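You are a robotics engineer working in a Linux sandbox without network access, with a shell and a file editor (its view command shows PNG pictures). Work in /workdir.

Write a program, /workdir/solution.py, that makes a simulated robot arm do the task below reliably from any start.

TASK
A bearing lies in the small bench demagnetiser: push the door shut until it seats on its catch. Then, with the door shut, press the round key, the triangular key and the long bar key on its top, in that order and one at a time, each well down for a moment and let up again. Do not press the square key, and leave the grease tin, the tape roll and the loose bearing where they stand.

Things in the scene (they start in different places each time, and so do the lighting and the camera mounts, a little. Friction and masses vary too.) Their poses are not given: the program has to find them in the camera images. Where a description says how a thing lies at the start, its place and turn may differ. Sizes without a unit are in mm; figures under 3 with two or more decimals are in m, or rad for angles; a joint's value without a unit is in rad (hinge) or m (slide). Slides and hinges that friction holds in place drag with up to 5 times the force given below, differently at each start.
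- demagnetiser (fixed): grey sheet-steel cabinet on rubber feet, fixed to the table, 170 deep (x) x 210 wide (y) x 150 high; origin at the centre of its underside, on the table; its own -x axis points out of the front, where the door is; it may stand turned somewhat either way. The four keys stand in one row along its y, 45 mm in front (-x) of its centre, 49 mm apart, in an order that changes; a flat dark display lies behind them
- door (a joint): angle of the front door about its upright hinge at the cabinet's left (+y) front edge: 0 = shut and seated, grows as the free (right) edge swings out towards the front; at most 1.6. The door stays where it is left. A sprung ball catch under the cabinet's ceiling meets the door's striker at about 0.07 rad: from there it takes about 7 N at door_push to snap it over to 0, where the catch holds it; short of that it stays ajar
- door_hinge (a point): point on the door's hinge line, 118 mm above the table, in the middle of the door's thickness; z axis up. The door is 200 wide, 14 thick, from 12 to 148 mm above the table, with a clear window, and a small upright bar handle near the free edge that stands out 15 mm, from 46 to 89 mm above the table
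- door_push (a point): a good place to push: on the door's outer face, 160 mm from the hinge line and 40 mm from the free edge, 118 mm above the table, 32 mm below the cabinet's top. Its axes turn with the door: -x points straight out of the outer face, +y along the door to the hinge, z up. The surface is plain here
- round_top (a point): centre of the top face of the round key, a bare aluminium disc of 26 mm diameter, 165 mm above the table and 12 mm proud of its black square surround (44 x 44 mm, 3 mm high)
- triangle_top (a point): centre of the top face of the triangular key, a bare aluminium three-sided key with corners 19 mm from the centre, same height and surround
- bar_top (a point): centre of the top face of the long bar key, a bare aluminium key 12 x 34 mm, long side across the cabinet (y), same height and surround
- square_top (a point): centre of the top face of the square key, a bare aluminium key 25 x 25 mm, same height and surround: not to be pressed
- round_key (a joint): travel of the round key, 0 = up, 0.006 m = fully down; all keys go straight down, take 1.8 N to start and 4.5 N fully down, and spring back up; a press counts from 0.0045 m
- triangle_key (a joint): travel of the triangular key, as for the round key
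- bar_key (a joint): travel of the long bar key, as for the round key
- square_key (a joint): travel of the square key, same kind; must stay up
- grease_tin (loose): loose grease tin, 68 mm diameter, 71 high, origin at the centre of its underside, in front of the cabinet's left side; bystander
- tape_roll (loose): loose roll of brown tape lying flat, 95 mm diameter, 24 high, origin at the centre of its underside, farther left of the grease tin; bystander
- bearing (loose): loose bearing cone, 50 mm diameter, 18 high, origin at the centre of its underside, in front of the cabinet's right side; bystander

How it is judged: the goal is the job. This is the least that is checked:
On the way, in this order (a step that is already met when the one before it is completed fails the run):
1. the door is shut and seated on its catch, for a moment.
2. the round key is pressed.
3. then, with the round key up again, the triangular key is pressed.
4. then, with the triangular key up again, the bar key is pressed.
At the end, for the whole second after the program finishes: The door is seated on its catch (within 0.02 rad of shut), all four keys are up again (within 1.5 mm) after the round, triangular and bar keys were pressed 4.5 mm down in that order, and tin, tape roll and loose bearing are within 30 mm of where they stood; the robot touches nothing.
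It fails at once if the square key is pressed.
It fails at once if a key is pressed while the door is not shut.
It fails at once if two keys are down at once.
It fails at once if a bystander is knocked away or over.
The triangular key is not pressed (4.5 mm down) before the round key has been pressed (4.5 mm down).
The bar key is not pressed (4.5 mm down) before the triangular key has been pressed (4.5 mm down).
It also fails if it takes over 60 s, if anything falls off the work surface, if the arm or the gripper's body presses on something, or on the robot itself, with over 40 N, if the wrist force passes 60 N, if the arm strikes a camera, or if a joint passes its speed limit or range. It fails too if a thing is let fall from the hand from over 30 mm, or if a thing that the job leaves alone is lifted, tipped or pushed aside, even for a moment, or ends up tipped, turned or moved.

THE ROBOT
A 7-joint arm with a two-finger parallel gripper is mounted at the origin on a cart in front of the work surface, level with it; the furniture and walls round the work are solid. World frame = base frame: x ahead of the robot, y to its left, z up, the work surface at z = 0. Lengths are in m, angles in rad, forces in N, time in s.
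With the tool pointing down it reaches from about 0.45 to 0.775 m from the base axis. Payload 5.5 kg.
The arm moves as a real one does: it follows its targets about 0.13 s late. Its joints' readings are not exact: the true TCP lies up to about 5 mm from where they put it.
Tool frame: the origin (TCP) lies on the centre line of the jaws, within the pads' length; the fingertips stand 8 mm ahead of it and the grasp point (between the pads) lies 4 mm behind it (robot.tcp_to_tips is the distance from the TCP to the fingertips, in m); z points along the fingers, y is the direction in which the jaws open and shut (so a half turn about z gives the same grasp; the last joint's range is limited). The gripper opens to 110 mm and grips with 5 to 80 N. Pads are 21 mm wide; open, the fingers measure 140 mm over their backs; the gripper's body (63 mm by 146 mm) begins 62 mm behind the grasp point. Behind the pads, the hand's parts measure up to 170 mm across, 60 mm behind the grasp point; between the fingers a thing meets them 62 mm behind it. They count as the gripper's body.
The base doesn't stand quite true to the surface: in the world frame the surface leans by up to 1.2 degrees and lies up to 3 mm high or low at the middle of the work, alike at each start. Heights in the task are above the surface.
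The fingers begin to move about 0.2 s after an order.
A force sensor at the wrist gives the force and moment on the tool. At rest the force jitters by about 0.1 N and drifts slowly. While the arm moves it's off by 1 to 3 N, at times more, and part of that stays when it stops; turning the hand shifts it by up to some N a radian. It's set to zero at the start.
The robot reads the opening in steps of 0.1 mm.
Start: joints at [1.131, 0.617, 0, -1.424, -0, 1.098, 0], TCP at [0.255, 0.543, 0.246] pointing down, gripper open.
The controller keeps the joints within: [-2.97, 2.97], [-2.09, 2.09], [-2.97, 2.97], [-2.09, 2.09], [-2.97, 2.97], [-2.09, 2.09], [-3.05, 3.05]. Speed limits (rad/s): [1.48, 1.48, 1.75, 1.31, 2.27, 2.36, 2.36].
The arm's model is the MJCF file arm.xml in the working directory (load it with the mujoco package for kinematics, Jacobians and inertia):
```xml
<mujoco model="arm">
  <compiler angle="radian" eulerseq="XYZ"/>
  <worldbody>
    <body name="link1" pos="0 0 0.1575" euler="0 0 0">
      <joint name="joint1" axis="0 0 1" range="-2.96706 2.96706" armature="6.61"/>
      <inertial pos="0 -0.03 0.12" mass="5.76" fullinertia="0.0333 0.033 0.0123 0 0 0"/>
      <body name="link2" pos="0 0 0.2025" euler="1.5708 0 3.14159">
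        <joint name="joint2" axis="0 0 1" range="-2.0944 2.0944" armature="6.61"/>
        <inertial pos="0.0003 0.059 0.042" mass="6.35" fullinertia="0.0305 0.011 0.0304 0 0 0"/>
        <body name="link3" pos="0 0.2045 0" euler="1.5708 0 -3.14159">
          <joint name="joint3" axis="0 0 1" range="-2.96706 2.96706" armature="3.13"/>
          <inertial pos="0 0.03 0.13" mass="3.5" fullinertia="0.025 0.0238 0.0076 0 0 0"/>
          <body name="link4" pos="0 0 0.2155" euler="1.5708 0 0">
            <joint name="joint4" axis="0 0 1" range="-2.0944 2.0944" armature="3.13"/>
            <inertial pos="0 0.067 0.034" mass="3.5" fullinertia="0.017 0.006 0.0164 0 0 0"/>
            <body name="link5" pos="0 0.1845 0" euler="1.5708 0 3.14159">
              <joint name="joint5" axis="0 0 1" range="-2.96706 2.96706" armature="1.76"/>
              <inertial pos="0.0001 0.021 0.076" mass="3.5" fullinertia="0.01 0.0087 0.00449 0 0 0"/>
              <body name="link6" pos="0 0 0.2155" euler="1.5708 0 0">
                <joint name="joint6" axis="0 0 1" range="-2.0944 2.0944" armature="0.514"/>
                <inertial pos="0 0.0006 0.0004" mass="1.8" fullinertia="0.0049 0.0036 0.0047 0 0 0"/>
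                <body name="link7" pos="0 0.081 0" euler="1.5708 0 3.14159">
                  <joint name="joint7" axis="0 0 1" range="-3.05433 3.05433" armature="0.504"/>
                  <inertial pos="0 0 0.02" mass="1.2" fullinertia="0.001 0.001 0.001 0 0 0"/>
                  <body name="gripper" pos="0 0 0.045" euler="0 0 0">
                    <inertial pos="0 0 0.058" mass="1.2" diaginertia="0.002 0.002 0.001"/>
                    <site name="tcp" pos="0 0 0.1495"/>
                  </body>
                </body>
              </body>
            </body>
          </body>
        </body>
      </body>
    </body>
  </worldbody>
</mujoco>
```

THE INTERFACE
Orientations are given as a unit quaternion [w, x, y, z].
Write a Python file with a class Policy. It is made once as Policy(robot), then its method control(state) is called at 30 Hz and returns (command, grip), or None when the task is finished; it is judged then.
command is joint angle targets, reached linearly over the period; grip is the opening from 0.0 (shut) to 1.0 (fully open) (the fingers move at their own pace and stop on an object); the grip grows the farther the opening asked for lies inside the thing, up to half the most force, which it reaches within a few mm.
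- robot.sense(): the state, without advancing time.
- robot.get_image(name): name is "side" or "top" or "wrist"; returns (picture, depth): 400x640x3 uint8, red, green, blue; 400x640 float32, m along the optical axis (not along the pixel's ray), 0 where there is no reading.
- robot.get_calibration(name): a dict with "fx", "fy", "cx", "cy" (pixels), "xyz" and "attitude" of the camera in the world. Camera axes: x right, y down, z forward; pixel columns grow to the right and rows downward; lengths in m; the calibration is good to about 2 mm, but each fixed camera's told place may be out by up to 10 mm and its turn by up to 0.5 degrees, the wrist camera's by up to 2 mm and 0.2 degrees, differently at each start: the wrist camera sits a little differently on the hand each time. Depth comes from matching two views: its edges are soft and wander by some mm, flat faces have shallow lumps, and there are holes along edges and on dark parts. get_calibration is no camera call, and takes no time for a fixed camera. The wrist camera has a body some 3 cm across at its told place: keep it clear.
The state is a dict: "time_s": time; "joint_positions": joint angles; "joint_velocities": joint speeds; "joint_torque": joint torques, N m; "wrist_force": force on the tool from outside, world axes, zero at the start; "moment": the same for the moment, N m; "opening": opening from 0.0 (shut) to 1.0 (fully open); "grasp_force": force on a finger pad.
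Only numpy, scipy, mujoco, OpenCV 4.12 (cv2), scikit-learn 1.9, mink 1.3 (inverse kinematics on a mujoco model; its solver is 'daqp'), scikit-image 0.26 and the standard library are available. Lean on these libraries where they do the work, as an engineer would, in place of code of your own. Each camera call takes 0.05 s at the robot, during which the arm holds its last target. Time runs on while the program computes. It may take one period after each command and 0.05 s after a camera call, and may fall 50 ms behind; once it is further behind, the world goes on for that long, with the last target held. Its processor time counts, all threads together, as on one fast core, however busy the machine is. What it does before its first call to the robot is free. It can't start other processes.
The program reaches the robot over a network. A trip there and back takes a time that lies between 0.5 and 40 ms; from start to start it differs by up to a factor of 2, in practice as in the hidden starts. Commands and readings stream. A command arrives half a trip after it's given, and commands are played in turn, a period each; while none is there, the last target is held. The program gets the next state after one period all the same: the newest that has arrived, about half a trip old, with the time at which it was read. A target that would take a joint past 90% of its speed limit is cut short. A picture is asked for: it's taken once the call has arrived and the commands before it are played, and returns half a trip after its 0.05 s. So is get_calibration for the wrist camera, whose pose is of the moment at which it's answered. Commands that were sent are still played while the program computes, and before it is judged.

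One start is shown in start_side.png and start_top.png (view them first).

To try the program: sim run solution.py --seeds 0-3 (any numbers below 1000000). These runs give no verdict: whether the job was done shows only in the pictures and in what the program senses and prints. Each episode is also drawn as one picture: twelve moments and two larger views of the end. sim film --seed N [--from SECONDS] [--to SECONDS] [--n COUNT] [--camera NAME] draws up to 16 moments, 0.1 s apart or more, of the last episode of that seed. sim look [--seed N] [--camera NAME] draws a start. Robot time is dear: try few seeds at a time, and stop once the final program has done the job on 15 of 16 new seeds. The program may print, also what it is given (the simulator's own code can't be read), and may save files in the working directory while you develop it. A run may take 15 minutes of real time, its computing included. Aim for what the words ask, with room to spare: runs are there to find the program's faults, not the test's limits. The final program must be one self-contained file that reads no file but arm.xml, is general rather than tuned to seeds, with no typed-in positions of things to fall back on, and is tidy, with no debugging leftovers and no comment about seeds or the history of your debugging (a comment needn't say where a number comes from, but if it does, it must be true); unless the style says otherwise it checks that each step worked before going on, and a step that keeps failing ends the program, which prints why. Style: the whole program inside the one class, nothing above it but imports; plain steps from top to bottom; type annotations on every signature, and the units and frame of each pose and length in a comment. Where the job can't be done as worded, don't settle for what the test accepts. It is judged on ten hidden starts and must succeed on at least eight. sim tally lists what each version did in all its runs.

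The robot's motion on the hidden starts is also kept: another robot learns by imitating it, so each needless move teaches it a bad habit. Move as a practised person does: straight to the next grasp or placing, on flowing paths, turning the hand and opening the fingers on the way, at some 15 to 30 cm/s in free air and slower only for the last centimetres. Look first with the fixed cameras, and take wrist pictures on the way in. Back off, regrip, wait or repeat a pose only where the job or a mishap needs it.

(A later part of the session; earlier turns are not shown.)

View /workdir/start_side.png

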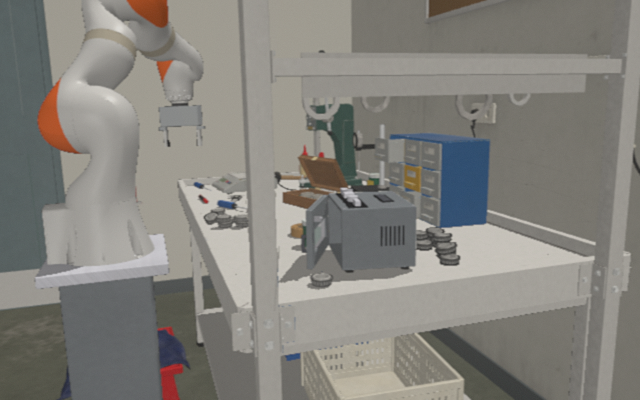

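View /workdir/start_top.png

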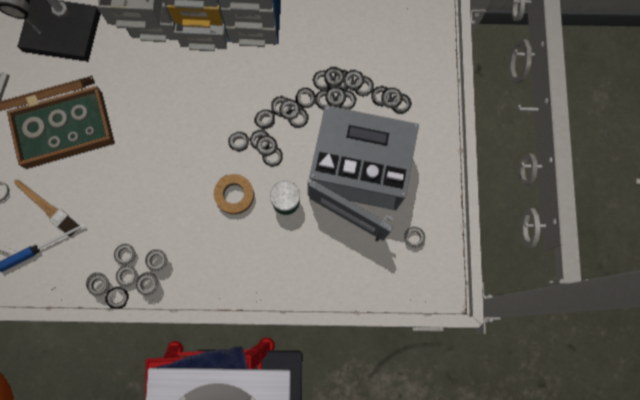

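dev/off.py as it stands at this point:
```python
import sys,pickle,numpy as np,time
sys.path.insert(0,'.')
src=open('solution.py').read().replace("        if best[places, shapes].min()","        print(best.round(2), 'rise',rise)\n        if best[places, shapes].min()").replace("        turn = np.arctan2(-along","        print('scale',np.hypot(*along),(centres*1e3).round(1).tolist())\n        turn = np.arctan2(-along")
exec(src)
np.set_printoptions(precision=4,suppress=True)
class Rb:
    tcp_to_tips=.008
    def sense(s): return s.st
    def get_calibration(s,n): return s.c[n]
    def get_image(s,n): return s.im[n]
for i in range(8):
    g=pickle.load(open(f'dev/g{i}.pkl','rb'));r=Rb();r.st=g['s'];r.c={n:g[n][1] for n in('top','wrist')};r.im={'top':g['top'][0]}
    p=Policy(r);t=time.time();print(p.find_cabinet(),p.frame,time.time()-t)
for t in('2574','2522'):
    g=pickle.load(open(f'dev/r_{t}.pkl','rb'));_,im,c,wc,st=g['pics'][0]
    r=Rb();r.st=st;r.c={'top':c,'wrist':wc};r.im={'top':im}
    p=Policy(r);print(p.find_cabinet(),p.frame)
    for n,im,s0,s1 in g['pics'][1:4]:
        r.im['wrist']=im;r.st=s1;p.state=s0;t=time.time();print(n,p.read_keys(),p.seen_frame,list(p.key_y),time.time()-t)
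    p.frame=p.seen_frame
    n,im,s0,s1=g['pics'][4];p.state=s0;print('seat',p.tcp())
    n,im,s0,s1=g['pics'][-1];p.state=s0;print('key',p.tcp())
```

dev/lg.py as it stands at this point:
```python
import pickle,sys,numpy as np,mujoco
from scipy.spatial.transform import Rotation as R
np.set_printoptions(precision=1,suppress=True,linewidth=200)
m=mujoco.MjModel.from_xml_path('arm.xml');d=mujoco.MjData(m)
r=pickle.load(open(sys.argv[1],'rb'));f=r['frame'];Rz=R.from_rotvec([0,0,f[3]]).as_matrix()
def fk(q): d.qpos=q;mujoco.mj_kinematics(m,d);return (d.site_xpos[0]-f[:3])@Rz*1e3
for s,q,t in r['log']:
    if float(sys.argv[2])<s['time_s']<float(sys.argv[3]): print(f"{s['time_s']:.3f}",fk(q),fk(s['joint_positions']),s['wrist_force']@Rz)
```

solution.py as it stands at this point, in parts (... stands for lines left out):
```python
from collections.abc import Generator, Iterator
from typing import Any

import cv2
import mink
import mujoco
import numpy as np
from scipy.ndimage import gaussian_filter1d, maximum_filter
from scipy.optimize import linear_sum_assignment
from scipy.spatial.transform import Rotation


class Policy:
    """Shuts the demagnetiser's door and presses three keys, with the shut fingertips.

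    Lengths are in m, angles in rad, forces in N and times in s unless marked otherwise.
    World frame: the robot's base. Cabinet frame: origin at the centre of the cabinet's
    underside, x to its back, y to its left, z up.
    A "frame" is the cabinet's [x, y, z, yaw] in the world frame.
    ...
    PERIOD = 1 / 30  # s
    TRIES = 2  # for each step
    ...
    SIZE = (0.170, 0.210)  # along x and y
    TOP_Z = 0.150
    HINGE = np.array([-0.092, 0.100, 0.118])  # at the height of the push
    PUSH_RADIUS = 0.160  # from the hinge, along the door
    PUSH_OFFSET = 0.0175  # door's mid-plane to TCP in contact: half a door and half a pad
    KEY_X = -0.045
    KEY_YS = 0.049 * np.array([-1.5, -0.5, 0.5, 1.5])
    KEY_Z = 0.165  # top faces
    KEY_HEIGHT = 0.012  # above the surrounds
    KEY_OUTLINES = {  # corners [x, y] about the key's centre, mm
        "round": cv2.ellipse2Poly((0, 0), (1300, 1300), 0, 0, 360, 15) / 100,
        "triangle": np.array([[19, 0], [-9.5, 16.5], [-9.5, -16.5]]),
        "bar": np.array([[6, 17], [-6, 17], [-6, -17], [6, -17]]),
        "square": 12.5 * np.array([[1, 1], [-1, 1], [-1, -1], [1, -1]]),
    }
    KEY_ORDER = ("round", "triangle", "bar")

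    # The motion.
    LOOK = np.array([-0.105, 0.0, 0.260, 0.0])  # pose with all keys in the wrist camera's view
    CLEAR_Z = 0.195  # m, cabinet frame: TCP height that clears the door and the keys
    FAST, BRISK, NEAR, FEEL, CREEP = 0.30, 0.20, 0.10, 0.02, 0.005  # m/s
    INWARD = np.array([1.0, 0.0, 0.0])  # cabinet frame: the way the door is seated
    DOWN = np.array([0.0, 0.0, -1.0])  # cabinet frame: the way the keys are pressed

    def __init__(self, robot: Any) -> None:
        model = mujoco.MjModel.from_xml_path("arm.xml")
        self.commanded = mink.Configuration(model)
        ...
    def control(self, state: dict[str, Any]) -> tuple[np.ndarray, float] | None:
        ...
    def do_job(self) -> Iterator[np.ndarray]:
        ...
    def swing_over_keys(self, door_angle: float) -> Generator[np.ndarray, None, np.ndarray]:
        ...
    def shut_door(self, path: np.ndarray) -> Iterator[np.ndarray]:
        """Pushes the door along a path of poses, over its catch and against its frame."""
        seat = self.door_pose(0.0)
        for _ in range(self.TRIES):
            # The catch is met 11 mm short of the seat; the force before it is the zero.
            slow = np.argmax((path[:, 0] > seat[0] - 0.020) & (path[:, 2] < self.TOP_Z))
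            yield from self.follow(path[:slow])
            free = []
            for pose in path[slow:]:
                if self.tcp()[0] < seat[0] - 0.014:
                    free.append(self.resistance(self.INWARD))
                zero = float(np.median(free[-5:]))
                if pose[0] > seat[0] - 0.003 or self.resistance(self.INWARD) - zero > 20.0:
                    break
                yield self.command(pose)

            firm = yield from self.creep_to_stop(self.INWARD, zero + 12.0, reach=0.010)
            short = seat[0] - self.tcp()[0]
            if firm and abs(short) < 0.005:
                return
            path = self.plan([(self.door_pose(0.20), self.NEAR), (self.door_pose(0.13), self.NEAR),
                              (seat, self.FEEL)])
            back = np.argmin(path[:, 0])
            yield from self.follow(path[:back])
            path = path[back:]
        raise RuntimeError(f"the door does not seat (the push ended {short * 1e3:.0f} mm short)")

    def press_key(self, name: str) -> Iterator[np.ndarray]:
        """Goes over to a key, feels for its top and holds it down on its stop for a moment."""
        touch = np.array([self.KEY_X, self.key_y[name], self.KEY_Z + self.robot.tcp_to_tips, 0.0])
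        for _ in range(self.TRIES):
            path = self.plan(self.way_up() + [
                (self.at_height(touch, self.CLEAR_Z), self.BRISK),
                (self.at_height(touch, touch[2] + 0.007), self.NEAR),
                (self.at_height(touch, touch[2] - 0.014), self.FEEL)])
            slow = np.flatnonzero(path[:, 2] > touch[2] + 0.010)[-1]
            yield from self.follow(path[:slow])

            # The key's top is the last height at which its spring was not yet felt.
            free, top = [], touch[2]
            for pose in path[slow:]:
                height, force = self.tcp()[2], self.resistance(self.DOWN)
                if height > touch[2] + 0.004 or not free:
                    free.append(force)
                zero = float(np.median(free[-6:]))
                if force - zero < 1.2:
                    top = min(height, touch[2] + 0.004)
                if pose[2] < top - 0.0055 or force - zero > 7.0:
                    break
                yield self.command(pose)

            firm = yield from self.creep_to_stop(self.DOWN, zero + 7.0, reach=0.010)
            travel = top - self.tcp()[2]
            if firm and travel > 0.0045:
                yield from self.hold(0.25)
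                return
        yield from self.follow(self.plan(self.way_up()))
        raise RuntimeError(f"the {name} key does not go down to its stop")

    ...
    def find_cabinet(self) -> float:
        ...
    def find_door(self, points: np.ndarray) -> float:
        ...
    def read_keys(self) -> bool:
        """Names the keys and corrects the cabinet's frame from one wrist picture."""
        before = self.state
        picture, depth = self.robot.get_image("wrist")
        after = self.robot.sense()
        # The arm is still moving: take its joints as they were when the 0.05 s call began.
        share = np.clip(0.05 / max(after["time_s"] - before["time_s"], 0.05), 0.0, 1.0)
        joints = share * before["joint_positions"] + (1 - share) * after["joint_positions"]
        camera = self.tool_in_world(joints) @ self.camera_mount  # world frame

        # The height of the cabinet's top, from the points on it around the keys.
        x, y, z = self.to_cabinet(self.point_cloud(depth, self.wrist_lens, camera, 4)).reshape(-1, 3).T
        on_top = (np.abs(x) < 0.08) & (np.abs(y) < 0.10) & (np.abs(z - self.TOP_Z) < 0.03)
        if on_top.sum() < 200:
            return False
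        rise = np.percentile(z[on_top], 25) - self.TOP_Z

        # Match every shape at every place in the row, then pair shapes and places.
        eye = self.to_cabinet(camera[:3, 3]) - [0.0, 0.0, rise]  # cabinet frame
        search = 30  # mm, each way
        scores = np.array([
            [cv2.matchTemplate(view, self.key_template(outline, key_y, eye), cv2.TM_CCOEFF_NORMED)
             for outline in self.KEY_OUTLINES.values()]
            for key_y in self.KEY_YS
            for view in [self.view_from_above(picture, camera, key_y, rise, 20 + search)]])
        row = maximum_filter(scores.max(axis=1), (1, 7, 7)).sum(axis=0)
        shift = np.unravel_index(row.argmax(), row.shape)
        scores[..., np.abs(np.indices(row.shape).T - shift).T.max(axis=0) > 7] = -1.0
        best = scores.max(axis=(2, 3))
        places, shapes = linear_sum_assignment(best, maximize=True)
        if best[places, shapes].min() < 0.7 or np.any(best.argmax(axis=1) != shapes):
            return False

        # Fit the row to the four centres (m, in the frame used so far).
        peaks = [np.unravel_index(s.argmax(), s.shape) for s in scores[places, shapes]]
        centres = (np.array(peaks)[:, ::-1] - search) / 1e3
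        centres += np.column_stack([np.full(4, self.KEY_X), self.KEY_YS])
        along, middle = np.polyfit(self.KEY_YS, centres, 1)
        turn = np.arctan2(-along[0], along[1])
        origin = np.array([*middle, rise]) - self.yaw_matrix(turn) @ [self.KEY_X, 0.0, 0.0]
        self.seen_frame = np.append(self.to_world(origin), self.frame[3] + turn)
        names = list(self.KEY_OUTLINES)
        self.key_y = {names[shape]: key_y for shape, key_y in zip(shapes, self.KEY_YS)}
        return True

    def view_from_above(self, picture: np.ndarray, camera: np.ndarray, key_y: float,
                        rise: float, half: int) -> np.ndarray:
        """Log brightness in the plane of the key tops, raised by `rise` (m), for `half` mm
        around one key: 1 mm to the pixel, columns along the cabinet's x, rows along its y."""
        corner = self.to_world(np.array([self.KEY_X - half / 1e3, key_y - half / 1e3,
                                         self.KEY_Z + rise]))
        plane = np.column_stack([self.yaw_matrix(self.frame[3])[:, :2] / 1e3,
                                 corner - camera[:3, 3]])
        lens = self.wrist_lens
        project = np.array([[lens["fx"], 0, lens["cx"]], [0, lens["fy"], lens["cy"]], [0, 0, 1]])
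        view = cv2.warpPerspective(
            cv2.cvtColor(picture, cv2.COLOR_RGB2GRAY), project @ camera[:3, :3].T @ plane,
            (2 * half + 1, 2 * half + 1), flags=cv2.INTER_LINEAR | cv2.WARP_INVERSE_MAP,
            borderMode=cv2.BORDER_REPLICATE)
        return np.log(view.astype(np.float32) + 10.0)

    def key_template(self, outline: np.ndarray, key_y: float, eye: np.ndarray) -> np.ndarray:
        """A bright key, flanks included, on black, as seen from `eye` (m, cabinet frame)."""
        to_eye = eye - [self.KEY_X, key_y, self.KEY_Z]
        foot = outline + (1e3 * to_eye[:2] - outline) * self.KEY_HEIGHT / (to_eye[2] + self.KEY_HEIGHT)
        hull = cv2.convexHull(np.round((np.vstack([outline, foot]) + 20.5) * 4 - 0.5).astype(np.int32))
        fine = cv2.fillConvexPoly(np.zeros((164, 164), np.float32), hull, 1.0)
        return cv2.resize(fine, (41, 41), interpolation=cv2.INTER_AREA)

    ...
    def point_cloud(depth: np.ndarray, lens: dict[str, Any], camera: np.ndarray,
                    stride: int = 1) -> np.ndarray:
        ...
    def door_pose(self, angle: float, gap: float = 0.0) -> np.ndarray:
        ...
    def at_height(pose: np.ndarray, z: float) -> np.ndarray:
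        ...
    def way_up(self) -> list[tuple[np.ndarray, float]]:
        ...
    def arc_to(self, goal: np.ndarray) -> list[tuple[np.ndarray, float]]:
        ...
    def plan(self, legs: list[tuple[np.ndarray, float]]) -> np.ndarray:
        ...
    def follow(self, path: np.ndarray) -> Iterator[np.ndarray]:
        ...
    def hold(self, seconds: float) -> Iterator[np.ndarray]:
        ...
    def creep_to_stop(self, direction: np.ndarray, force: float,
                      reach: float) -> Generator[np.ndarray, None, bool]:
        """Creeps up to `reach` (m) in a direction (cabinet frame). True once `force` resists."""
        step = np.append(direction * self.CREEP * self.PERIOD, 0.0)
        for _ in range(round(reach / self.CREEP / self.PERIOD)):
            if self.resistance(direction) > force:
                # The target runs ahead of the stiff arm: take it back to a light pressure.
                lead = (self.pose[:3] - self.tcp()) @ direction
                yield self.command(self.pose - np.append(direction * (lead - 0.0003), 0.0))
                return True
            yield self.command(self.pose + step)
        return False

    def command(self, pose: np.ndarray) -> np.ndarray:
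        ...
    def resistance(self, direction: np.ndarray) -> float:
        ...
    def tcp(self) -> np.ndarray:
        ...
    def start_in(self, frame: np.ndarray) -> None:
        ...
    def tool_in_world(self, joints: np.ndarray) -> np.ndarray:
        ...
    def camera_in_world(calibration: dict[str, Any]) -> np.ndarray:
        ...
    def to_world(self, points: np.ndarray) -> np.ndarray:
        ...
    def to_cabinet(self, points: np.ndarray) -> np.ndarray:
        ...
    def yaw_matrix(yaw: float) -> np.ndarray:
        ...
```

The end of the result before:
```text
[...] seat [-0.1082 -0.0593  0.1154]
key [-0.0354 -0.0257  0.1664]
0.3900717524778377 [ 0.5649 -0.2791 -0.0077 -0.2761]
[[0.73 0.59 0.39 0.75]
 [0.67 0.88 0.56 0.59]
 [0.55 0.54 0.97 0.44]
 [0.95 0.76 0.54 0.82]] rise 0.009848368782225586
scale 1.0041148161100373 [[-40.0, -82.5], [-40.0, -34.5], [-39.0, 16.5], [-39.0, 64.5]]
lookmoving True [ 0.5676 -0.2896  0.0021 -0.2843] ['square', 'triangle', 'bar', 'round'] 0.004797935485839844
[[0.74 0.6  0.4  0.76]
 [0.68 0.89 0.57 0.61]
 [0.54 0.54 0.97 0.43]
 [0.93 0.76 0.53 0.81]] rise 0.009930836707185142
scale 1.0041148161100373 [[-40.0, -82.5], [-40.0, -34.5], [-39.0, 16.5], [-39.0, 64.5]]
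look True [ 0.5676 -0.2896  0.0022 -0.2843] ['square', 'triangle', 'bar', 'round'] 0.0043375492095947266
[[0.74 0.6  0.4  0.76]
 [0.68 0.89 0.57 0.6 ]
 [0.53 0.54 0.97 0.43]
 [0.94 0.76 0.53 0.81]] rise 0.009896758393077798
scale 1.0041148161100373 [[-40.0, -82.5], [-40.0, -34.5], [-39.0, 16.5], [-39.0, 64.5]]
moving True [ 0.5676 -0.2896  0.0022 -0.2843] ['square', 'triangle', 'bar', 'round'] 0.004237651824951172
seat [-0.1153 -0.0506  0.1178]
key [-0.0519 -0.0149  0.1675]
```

```bash
cd /workdir; python - <<'E'
s=open('solution.py').read()
a=s.index("        # The height of the cabinet's top, from");b=s.index("        row = maximum_filter")
s=s[:a]+'''        # How much higher the cabinet stands than thought, from the points on its top.
        points = self.point_cloud(depth, self.wrist_lens, camera, stride=4)
        x, y, z = self.to_cabinet(points.reshape(-1, 3)).T
        on_top = (np.abs(x) < 0.08) & (np.abs(y) < 0.10) & (np.abs(z - self.TOP_Z) < 0.03)
        if on_top.sum() < 200:
            return False
        rise = np.percentile(z[on_top], 25) - self.TOP_Z  # a low percentile skips the keys

        # Match every shape at every place in the row.
        search = 30  # mm, each way
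        scores = np.empty((4, 4, 2 * search + 1, 2 * search + 1))  # place, shape, y, x
        for place, key_y in enumerate(self.KEY_YS):
            foot = np.array([self.KEY_X, key_y, self.KEY_Z - self.KEY_HEIGHT + rise])
            view = self.view_from_above(picture, camera, foot, 20 + search)
            eye = self.to_cabinet(camera[:3, 3]) - foot
            for shape, outline in enumerate(self.KEY_OUTLINES.values()):
                scores[place, shape] = cv2.matchTemplate(
                    view, self.key_template(outline, eye), cv2.TM_CCOEFF_NORMED)

        # Keep the matches near the best shift of the whole row; each shape occurs once.
'''+s[b:]
a=s.index("    def view_from_above");b=s.index("        plane = np.column")
s=s[:a]+'''    def view_from_above(self, picture: np.ndarray, camera: np.ndarray, centre: np.ndarray,
                        half: int) -> np.ndarray:
        """Log brightness in the level plane through `centre` (m, cabinet frame), `half` mm
        each way: 1 mm to the pixel, columns along the cabinet's x, rows along its y."""
        corner = self.to_world(centre - [half / 1e3, half / 1e3, 0.0])
'''+s[b:]
a=s.index("    def key_template");b=s.index("        fine = cv2")
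s=s[:a]+'''    def key_template(self, outline: np.ndarray, eye: np.ndarray) -> np.ndarray:
        """41 x 41 mm of black surround with a bright key on it, flanks included, as seen
        from `eye` (m from the key's foot, cabinet axes)."""
        top = outline + (outline - 1e3 * eye[:2]) * self.KEY_HEIGHT / (eye[2] - self.KEY_HEIGHT)
        corners = (np.vstack([outline, top]) + 20.5) * 4 - 0.5  # pixels of 0.25 mm
        hull = cv2.convexHull(corners.round().astype(np.int32))
'''+s[b:]
s=s.replace('''        scores[..., np.abs(np.indices(row.shape).T - shift).T.max(axis=0) > 7] = -1.0
''','''        rows, columns = np.indices(row.shape)
        scores[..., np.hypot(rows - shift[0], columns - shift[1]) > 8] = -1.0
''')
open('solution.py','w').write(s)
E
python dev/off.py | tail -42
cat > dev/mk.py <<'E'
s=open('/workdir/solution.py').read()
s=s.replace("        if best[places, shapes].min()","        b2=np.sort(best,1);print('score',b2[:,-1].round(2),'margin',(b2[:,-1]-b2[:,-2]).round(2),'rise',round(rise,4));self.pics.append((picture,depth,before,after))\n        if best[places, shapes].min()")
s=s.replace("        return True\n\n    def view","        print('frame',self.frame.round(4),(self.seen_frame-self.frame).round(4),list(self.key_y),'scale',np.hypot(*along).round(3))\n        return True\n\n    def view")
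s=s.replace("            if firm and abs(short)","            print('door',firm,'short',round(short*1e3,1),'zero',round(zero,1),'t',self.state['time_s'])\n            if firm and abs(short)")
s=s.replace("            if firm and travel","            print(name,firm,'travel',round(travel*1e3,1),'off',((self.tcp()-touch[:3])*1e3).round(1),'zero',round(zero,1),'t',self.state['time_s'])\n            if firm and travel")
s=s.replace("class Policy:","class Base:")
s+='''
import pickle
class Policy(Base):
    def __init__(self,robot):
        self.log=[];self.pics=[];super().__init__(robot)
    def find_cabinet(self):
        a=super().find_cabinet();print('door angle',round(a,3));return a
    def control(self,state):
        r=super().control(state)
        if r is None:
            tag=f"{self.robot.get_calibration('top')['xyz'][0]*1e5:.0f}";print(tag)
            pickle.dump(dict(log=self.log,pics=self.pics,frame=self.frame,end=self.robot.get_image('wrist'),last=self.key_y),open(f'/workdir/dev/s_{tag}.pkl','wb'))
        else: self.log.append((state,r[0],self.pose))
        return r
'''
open('/workdir/dev/dbg.py','w').write(s)
E
python dev/mk.py
```

```text
0.48189042093125606 [ 0.5888 -0.3302  0.0071 -0.0544]
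[[0.71 0.96 0.53 0.7 ]
 [0.94 0.73 0.5  0.8 ]
 [0.54 0.58 0.98 0.44]
 [0.89 0.71 0.42 0.98]] rise -0.002724442880939676
scale 1.0061224489795912 [[-56.0, -72.5], [-56.0, -22.5], [-56.0, 26.5], [-56.0, 75.5]]
lookmoving True [ 0.5779 -0.3279  0.0043 -0.0544] ['triangle', 'round', 'bar', 'square'] 0.005415916442871094
[[0.71 0.96 0.51 0.68]
 [0.93 0.75 0.51 0.81]
 [0.54 0.58 0.98 0.43]
 [0.89 0.71 0.42 0.97]] rise -0.002645018676682459
scale 0.9999999999999992 [[-56.0, -72.5], [-56.0, -22.5], [-56.0, 26.5], [-56.0, 74.5]]
look True [ 0.5779 -0.3281  0.0044 -0.0544] ['triangle', 'round', 'bar', 'square'] 0.005002737045288086
[[0.72 0.96 0.51 0.69]
 [0.93 0.75 0.5  0.81]
 [0.54 0.58 0.99 0.43]
 [0.89 0.71 0.42 0.98]] rise -0.0027026698769694324
scale 0.9999999999999992 [[-56.0, -72.5], [-56.0, -22.5], [-56.0, 26.5], [-56.0, 74.5]]
moving True [ 0.5779 -0.3281  0.0044 -0.0544] ['triangle', 'round', 'bar', 'square'] 0.004747629165649414
seat [-0.1071 -0.0594  0.1154]
key [-0.0345 -0.0254  0.1664]
0.3900717524778377 [ 0.5649 -0.2791 -0.0077 -0.2761]
[[0.89 0.75 0.47 0.92]
 [0.74 0.97 0.58 0.69]
 [0.53 0.56 0.97 0.43]
 [0.98 0.77 0.52 0.85]] rise 0.009848368782225586
scale 1.0081963144215313 [[-39.0, -83.5], [-39.0, -34.5], [-38.0, 15.5], [-38.0, 64.5]]
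lookmoving True [ 0.5684 -0.2904  0.0021 -0.2842] ['square', 'triangle', 'bar', 'round'] 0.005457878112792969
[[0.89 0.75 0.46 0.92]
 [0.75 0.97 0.57 0.69]
 [0.53 0.57 0.98 0.42]
 [0.97 0.77 0.52 0.85]] rise 0.009930836707185142
scale 1.0081963144215313 [[-39.0, -83.5], [-39.0, -34.5], [-38.0, 15.5], [-38.0, 64.5]]
look True [ 0.5684 -0.2904  0.0022 -0.2842] ['square', 'triangle', 'bar', 'round'] 0.005181074142456055
[[0.89 0.75 0.47 0.92]
 [0.74 0.97 0.58 0.69]
 [0.53 0.56 0.97 0.43]
 [0.98 0.77 0.52 0.85]] rise 0.009896758393077798
scale 1.0081963144215313 [[-39.0, -83.5], [-39.0, -34.5], [-38.0, 15.5], [-38.0, 64.5]]
moving True [ 0.5684 -0.2904  0.0022 -0.2842] ['square', 'triangle', 'bar', 'round'] 0.004940986633300781
seat [-0.1163 -0.0501  0.1178]
key [-0.0529 -0.0144  0.1675]
```

```bash
cd /workdir; python - <<'E'
s=open('solution.py').read()
s=s.replace('''        places, shapes = linear_sum_assignment(best, maximize=True)
        if best[places, shapes].min() < 0.7 or np.any(best.argmax(axis=1) != shapes):
''','''        places, orders = np.arange(4), np.array(list(permutations(range(4))))
        totals = best[places, orders].sum(axis=1)
        shapes = orders[totals.argmax()]
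        if best[places, shapes].min() < 0.7 or totals.max() - np.sort(totals)[-2] < 0.05:
''').replace("from scipy.optimize import linear_sum_assignment\n","").replace("from typing","from itertools import permutations\nfrom typing")
open('solution.py','w').write(s)
s=open('dev/mk.py').read()
s=s.replace("'rise',","'tot',(totals.max()-np.sort(totals)[-2]).round(2),'rise',")
open('dev/mk.py','w').write(s)
E
python dev/mk.py; sim run dev/dbg.py --seeds 0-1,5; sim run dev/dbg.py --seeds 2 | head -1
```

```text
seed 0: ran (17.64 s)
  peaks (forces smoothed over 0.04 s; joint_speed as a share of its limit): {'wrist_N': 19.1, 'joint_speed': 0.42}
  printed:
    door angle 0.493
    score [0.97 0.99 0.94 0.95] margin [0.2  0.14 0.33 0.07] tot 0.2 rise -0.0025
    frame [ 0.5909 -0.3314  0.0069 -0.0467] [-0.0139  0.0021 -0.0025 -0.0122] ['triangle', 'round', 'bar', 'square'] scale 1.0
    door True short -3.1 zero -2.3 t 8.3167
    round True travel 6.8 off [ 0.1 -0.1 -6.4] zero -0.4 t 10.65
    triangle True travel 6.9 off [ 0.1 -0.1 -5.6] zero -0.6 t 12.85
    bar True travel 6.5 off [ 0.1 -0.1 -7.2] zero -0.2 t 15.3167
    Done: the door is seated and the round, triangular and bar keys were pressed.
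    25741
seed 1: ran (16.65 s)
  peaks (forces smoothed over 0.04 s; joint_speed as a share of its limit): {'wrist_N': 19.05, 'joint_speed': 0.37}
  printed:
    door angle 0.402
    score [0.91 0.95 0.98 0.98] margin [0.03 0.21 0.42 0.13] tot 0.15 rise 0.0102
    frame [ 0.5656 -0.2811 -0.0083 -0.2708] [ 0.0023 -0.0094  0.0102 -0.0142] ['square', 'triangle', 'bar', 'round'] scale 1.006
    door True short -1.3 zero 5.4 t 7.2917
    round True travel 6.4 off [ 0.1 -0.1 -6.2] zero -0.6 t 9.8917
    triangle True travel 6.4 off [ 0.1 -0.1 -4.9] zero -0.7 t 12.225
    bar True travel 6.5 off [ 0.1 -0.1 -5.6] zero -0.2 t 14.3583
    Done: the door is seated and the round, triangular and bar keys were pressed.
    25224
seed 5: ran (16.8 s)
  peaks (forces smoothed over 0.04 s; joint_speed as a share of its limit): {'wrist_N': 17.13, 'joint_speed': 0.52}
  printed:
    door angle 0.551
    score [0.89 0.89 0.92 0.97] margin [0.12 0.02 0.25 0.37] tot 0.14 rise 0.0105
    frame [ 0.5954 -0.3437 -0.0073 -0.1754] [-0.0031  0.0024  0.0105 -0.0203] ['round', 'square', 'triangle', 'bar'] scale 1.006
    door True short 0.3 zero -1.1 t 7.6667
    round True travel 6.5 off [ 0.1 -0.1 -4.4] zero 0.1 t 9.8333
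    triangle True travel 7.0 off [ 0.1 -0.1 -5.9] zero -0.3 t 12.3
    bar True travel 6.3 off [ 0.1 -0.1 -6.5] zero -0.5 t 14.4667
    Done: the door is seated and the round, triangular and bar keys were pressed.
    23092
seed 0 drawn, picture: /workdir/pics/film_15_0.png
seed 1 drawn, picture: /workdir/pics/film_15_1.png
seed 5 drawn, picture: /workdir/pics/film_15_5.png
3 run
seed 2: ran (16.99 s)
```

View /workdir/pics/film_15_5.png

```bash
cd /workdir; cat > dev/pl.py <<'E'
import pickle,sys,numpy as np,mujoco,cv2
from scipy.spatial.transform import Rotation as R
m=mujoco.MjModel.from_xml_path('arm.xml');d=mujoco.MjData(m)
out=[]
for t in sys.argv[1:]:
    r=pickle.load(open(f'dev/s_{t}.pkl','rb'));f=r['frame'];Rz=R.from_rotvec([0,0,f[3]]).as_matrix()
    def fk(q): d.qpos=q;mujoco.mj_kinematics(m,d);return np.r_[(d.site_xpos[0]-f[:3])@Rz,np.degrees(np.arccos(-d.site_xmat[0][8]))]
    T=np.array([s['time_s'] for s,_,_ in r['log']]);P=np.array([fk(s['joint_positions']) for s,_,_ in r['log']]);F=np.array([s['wrist_force']@Rz for s,_,_ in r['log']])
    V=np.r_[0,np.linalg.norm(np.diff(P[:,:3],axis=0),axis=1)/np.maximum(np.diff(T),1e-3)]
    im=np.full((400,1900,3),255,'u1')
    def pl(x,y,c): cv2.polylines(im,[np.c_[x,y].astype('i4')],0,c,1,cv2.LINE_AA)
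    pl(T*50,200-V*600,(0,0,0));pl(T*50,380+F[:,0]*7-40,(0,0,255));pl(T*50,340-F[:,2]*7,(255,0,0));pl(T*50,200-P[:,3]*10,(0,160,0))
    pl(1150-P[:,1]*1500,50-P[:,0]*1500,(0,0,0));pl(1150-np.array([.105,.105,-.105,-.105])*1500,50+np.array([0,.085,.085,0])*1500,(0,0,255))
    pl(1650+P[:,0]*1500,550-P[:,2]*2000,(0,0,0));pl(1650+np.array([-.099,-.099,0])*1500,550-np.array([.1,.15,.15])*2000,(0,0,255));pl(1750-P[:,1]*1500,550-P[:,2]*2000,(255,0,0))
    out.append(np.hstack([im]))
    print(t,'tilt',P[:,3].max(),'pic',r['pics'][0][2]['time_s'],r['pics'][0][3]['time_s'],fk(r['pics'][0][3]['joint_positions']))
cv2.imwrite('dev/a.png',np.vstack(out))
cv2.imwrite('dev/b.png',np.vstack([np.hstack([r['pics'][0][0],r['end'][0]])[...,::-1] for r in[pickle.load(open(f'dev/s_{t}.pkl','rb')) for t in sys.argv[1:]]]))
E
python dev/pl.py 25741 25224 23092
```

View /workdir/dev/a.png

View /workdir/dev/b.png

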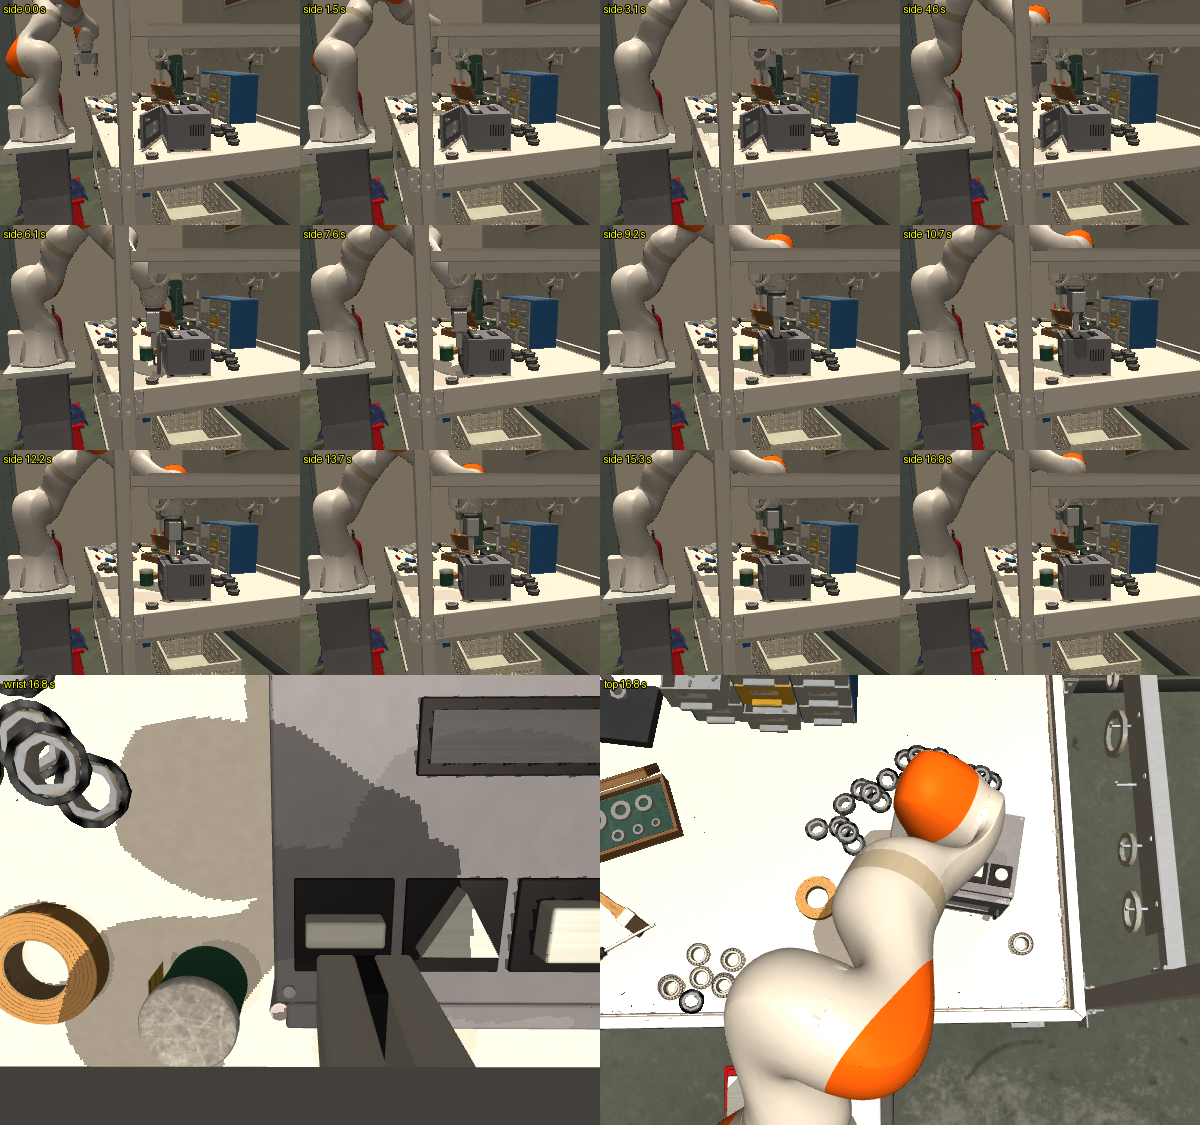

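```text
25741 tilt 0.14977947482403745 pic 3.7833 3.85 [-0.07957445  0.01992799  0.26127737  0.01012376]
25224 tilt 0.15294734348630395 pic 3.4333 3.4917 [-0.10500684  0.03017371  0.24869118  0.00979355]
23092 tilt 0.14102578488797915 pic 3.775 3.8333 [-0.09313407  0.021198    0.24865416  0.00920803]
```

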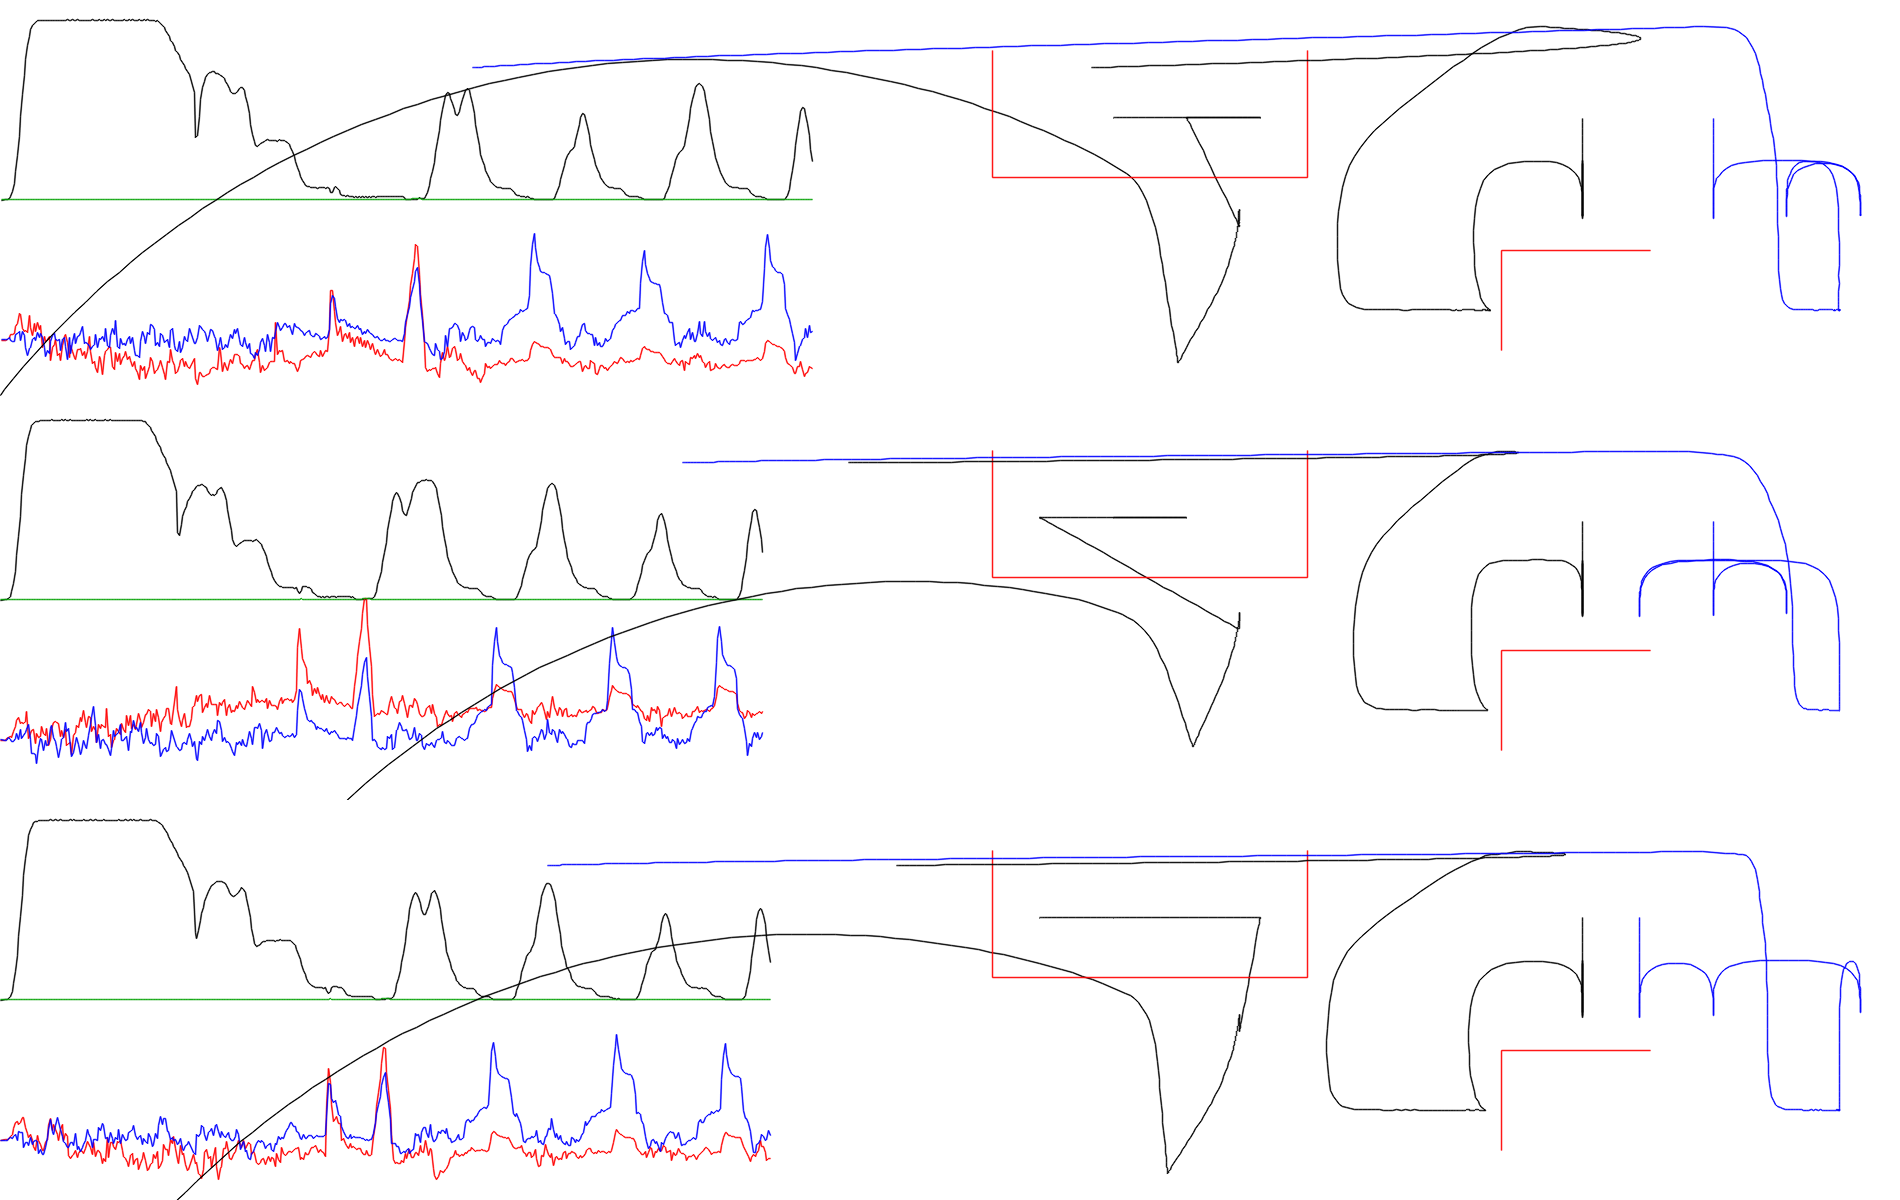

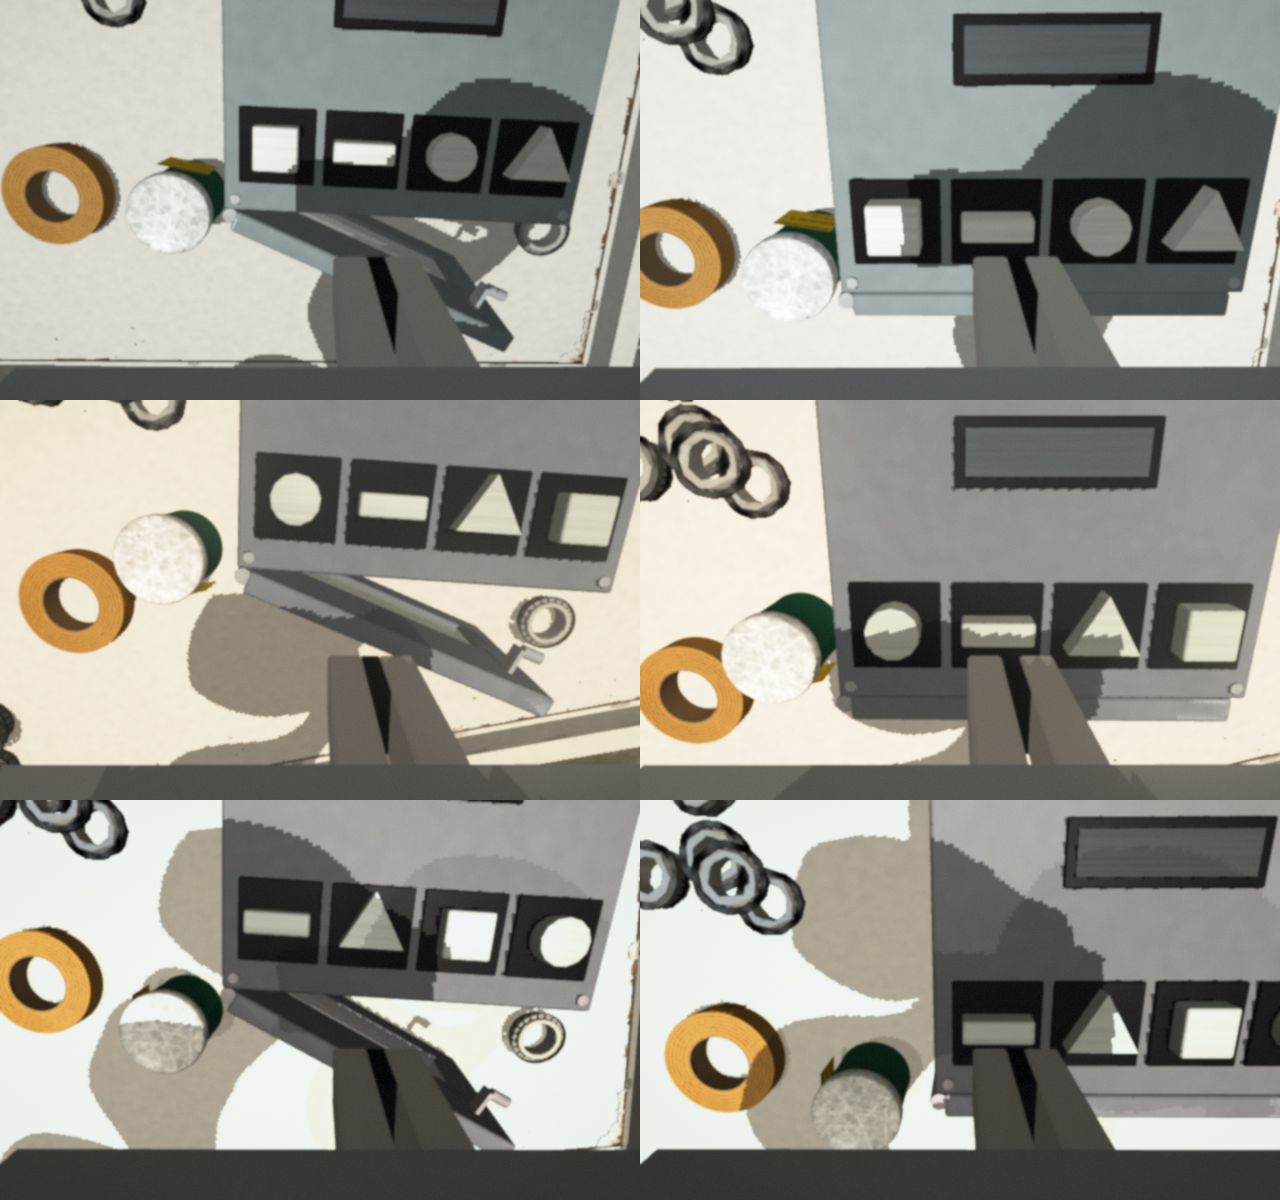

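```bash
cd /workdir; python - <<'E'
s=open('solution.py').read()
a=s.index("        corners = (np.vstack([outline, top])");b=s.index("        return cv2.resize(fine")
s=s[:a]+'''        fine = np.zeros((164, 164), np.float32)  # pixels of 0.25 mm
        for corners, brightness in ((np.vstack([outline, top]), 0.7), (top, 1.0)):
            pixels = np.round((corners + 20.5) * 4 - 0.5).astype(np.int32)
            cv2.fillConvexPoly(fine, cv2.convexHull(pixels), brightness)
'''+s[b:]
s=s.replace("with a bright key on it, flanks included, as seen","with a bright key on it, its flanks dimmer, as seen")
s=s.replace("    FAST, BRISK, NEAR, FEEL, CREEP = 0.30, 0.20, 0.10, 0.02, 0.005  # m/s","    FAST, BRISK, NEAR, FEEL = 0.30, 0.20, 0.10, 0.02  # m/s")
s=s.replace("self.INWARD, zero + 12.0, reach=0.010)","self.INWARD, zero + 12.0, speed=0.009)").replace("self.DOWN, zero + 7.0, reach=0.010)","self.DOWN, zero + 7.0, speed=0.005)")
s=s.replace('''                      reach: float) -> Generator[np.ndarray, None, bool]:
        """Creeps up to `reach` (m) in a direction (cabinet frame). True once `force` resists."""
        step = np.append(direction * self.CREEP * self.PERIOD, 0.0)
        for _ in range(round(reach / self.CREEP / self.PERIOD)):''','''                      speed: float) -> Generator[np.ndarray, None, bool]:
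        """Creeps up to 12 mm in a direction (cabinet frame). True once `force` resists."""
        step = np.append(direction * speed * self.PERIOD, 0.0)
        for _ in range(round(0.012 / speed / self.PERIOD)):''')
open('solution.py','w').write(s)
E
cat > dev/off2.py <<'E'
import sys,pickle,numpy as np,glob
src=open('solution.py').read().replace("        if best[places, shapes].min()","        self.dbg=(best[places,shapes].min(),totals.max()-np.sort(totals)[-2])\n        if best[places, shapes].min()")
np.set_printoptions(precision=3,suppress=True)
class Rb:
    tcp_to_tips=.008
    def sense(s): return s.st
    def get_calibration(s,n): return s.c[n]
    def get_image(s,n): return s.im[n]
g=pickle.load(open('dev/g0.pkl','rb'));rng=np.random.default_rng(0)
for fl in sys.argv[1:]:
  exec(src.replace("top]), 0.7)",f"top]), {fl})"))
  for f in sorted(glob.glob('dev/s_*.pkl')):
    r=Rb();r.st=g['s'];r.c={'wrist':g['wrist'][1]};p=Policy(r);s=pickle.load(open(f,'rb'));pic,dep,b,a=s['pics'][0]
    r.im={'wrist':(pic,dep)};r.st=a;p.state=b;o=[]
    for k in range(20):
        p.frame=s['frame']+rng.uniform(-1,1,4)*[.02,.02,.014,.05];ok=p.read_keys()
        o.append([ok,p.key_y==s['last'],*p.dbg,*(-1e3*abs(p.seen_frame-s['frame']))])
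    print(fl,f,np.min(o,0))
E
python dev/off2.py 1.0 0.7 0.5
```

```text
1.0 dev/s_23092.pkl [ 1.     1.     0.855  0.099 -0.954 -0.782 -0.292 -7.785]
1.0 dev/s_24201.pkl [ 1.     1.     0.926  0.189 -1.349 -1.079 -0.306 -8.958]
1.0 dev/s_25224.pkl [ 1.     1.     0.897  0.129 -1.331 -0.792 -0.385 -7.324]
1.0 dev/s_25741.pkl [ 1.     1.     0.912  0.178 -1.103 -1.065 -0.33  -6.36 ]
0.7 dev/s_23092.pkl [ 1.     1.     0.893  0.135 -1.084 -0.996 -0.292 -7.542]
0.7 dev/s_24201.pkl [  1.      1.      0.93    0.184  -1.15   -1.02   -0.298 -10.417]
0.7 dev/s_25224.pkl [ 1.     1.     0.949  0.163 -1.082 -1.165 -0.426 -6.162]
0.7 dev/s_25741.pkl [ 1.     1.     0.922  0.169 -1.226 -0.741 -0.309 -5.241]
0.5 dev/s_23092.pkl [ 1.     1.     0.904  0.139 -1.143 -1.372 -0.249 -9.534]
0.5 dev/s_24201.pkl [ 1.     1.     0.923  0.189 -1.621 -1.374 -0.302 -9.555]
0.5 dev/s_25224.pkl [ 1.     1.     0.966  0.179 -1.257 -1.458 -0.427 -5.17 ]
0.5 dev/s_25741.pkl [ 1.     1.     0.924  0.157 -1.316 -0.556 -0.265 -5.438]
```

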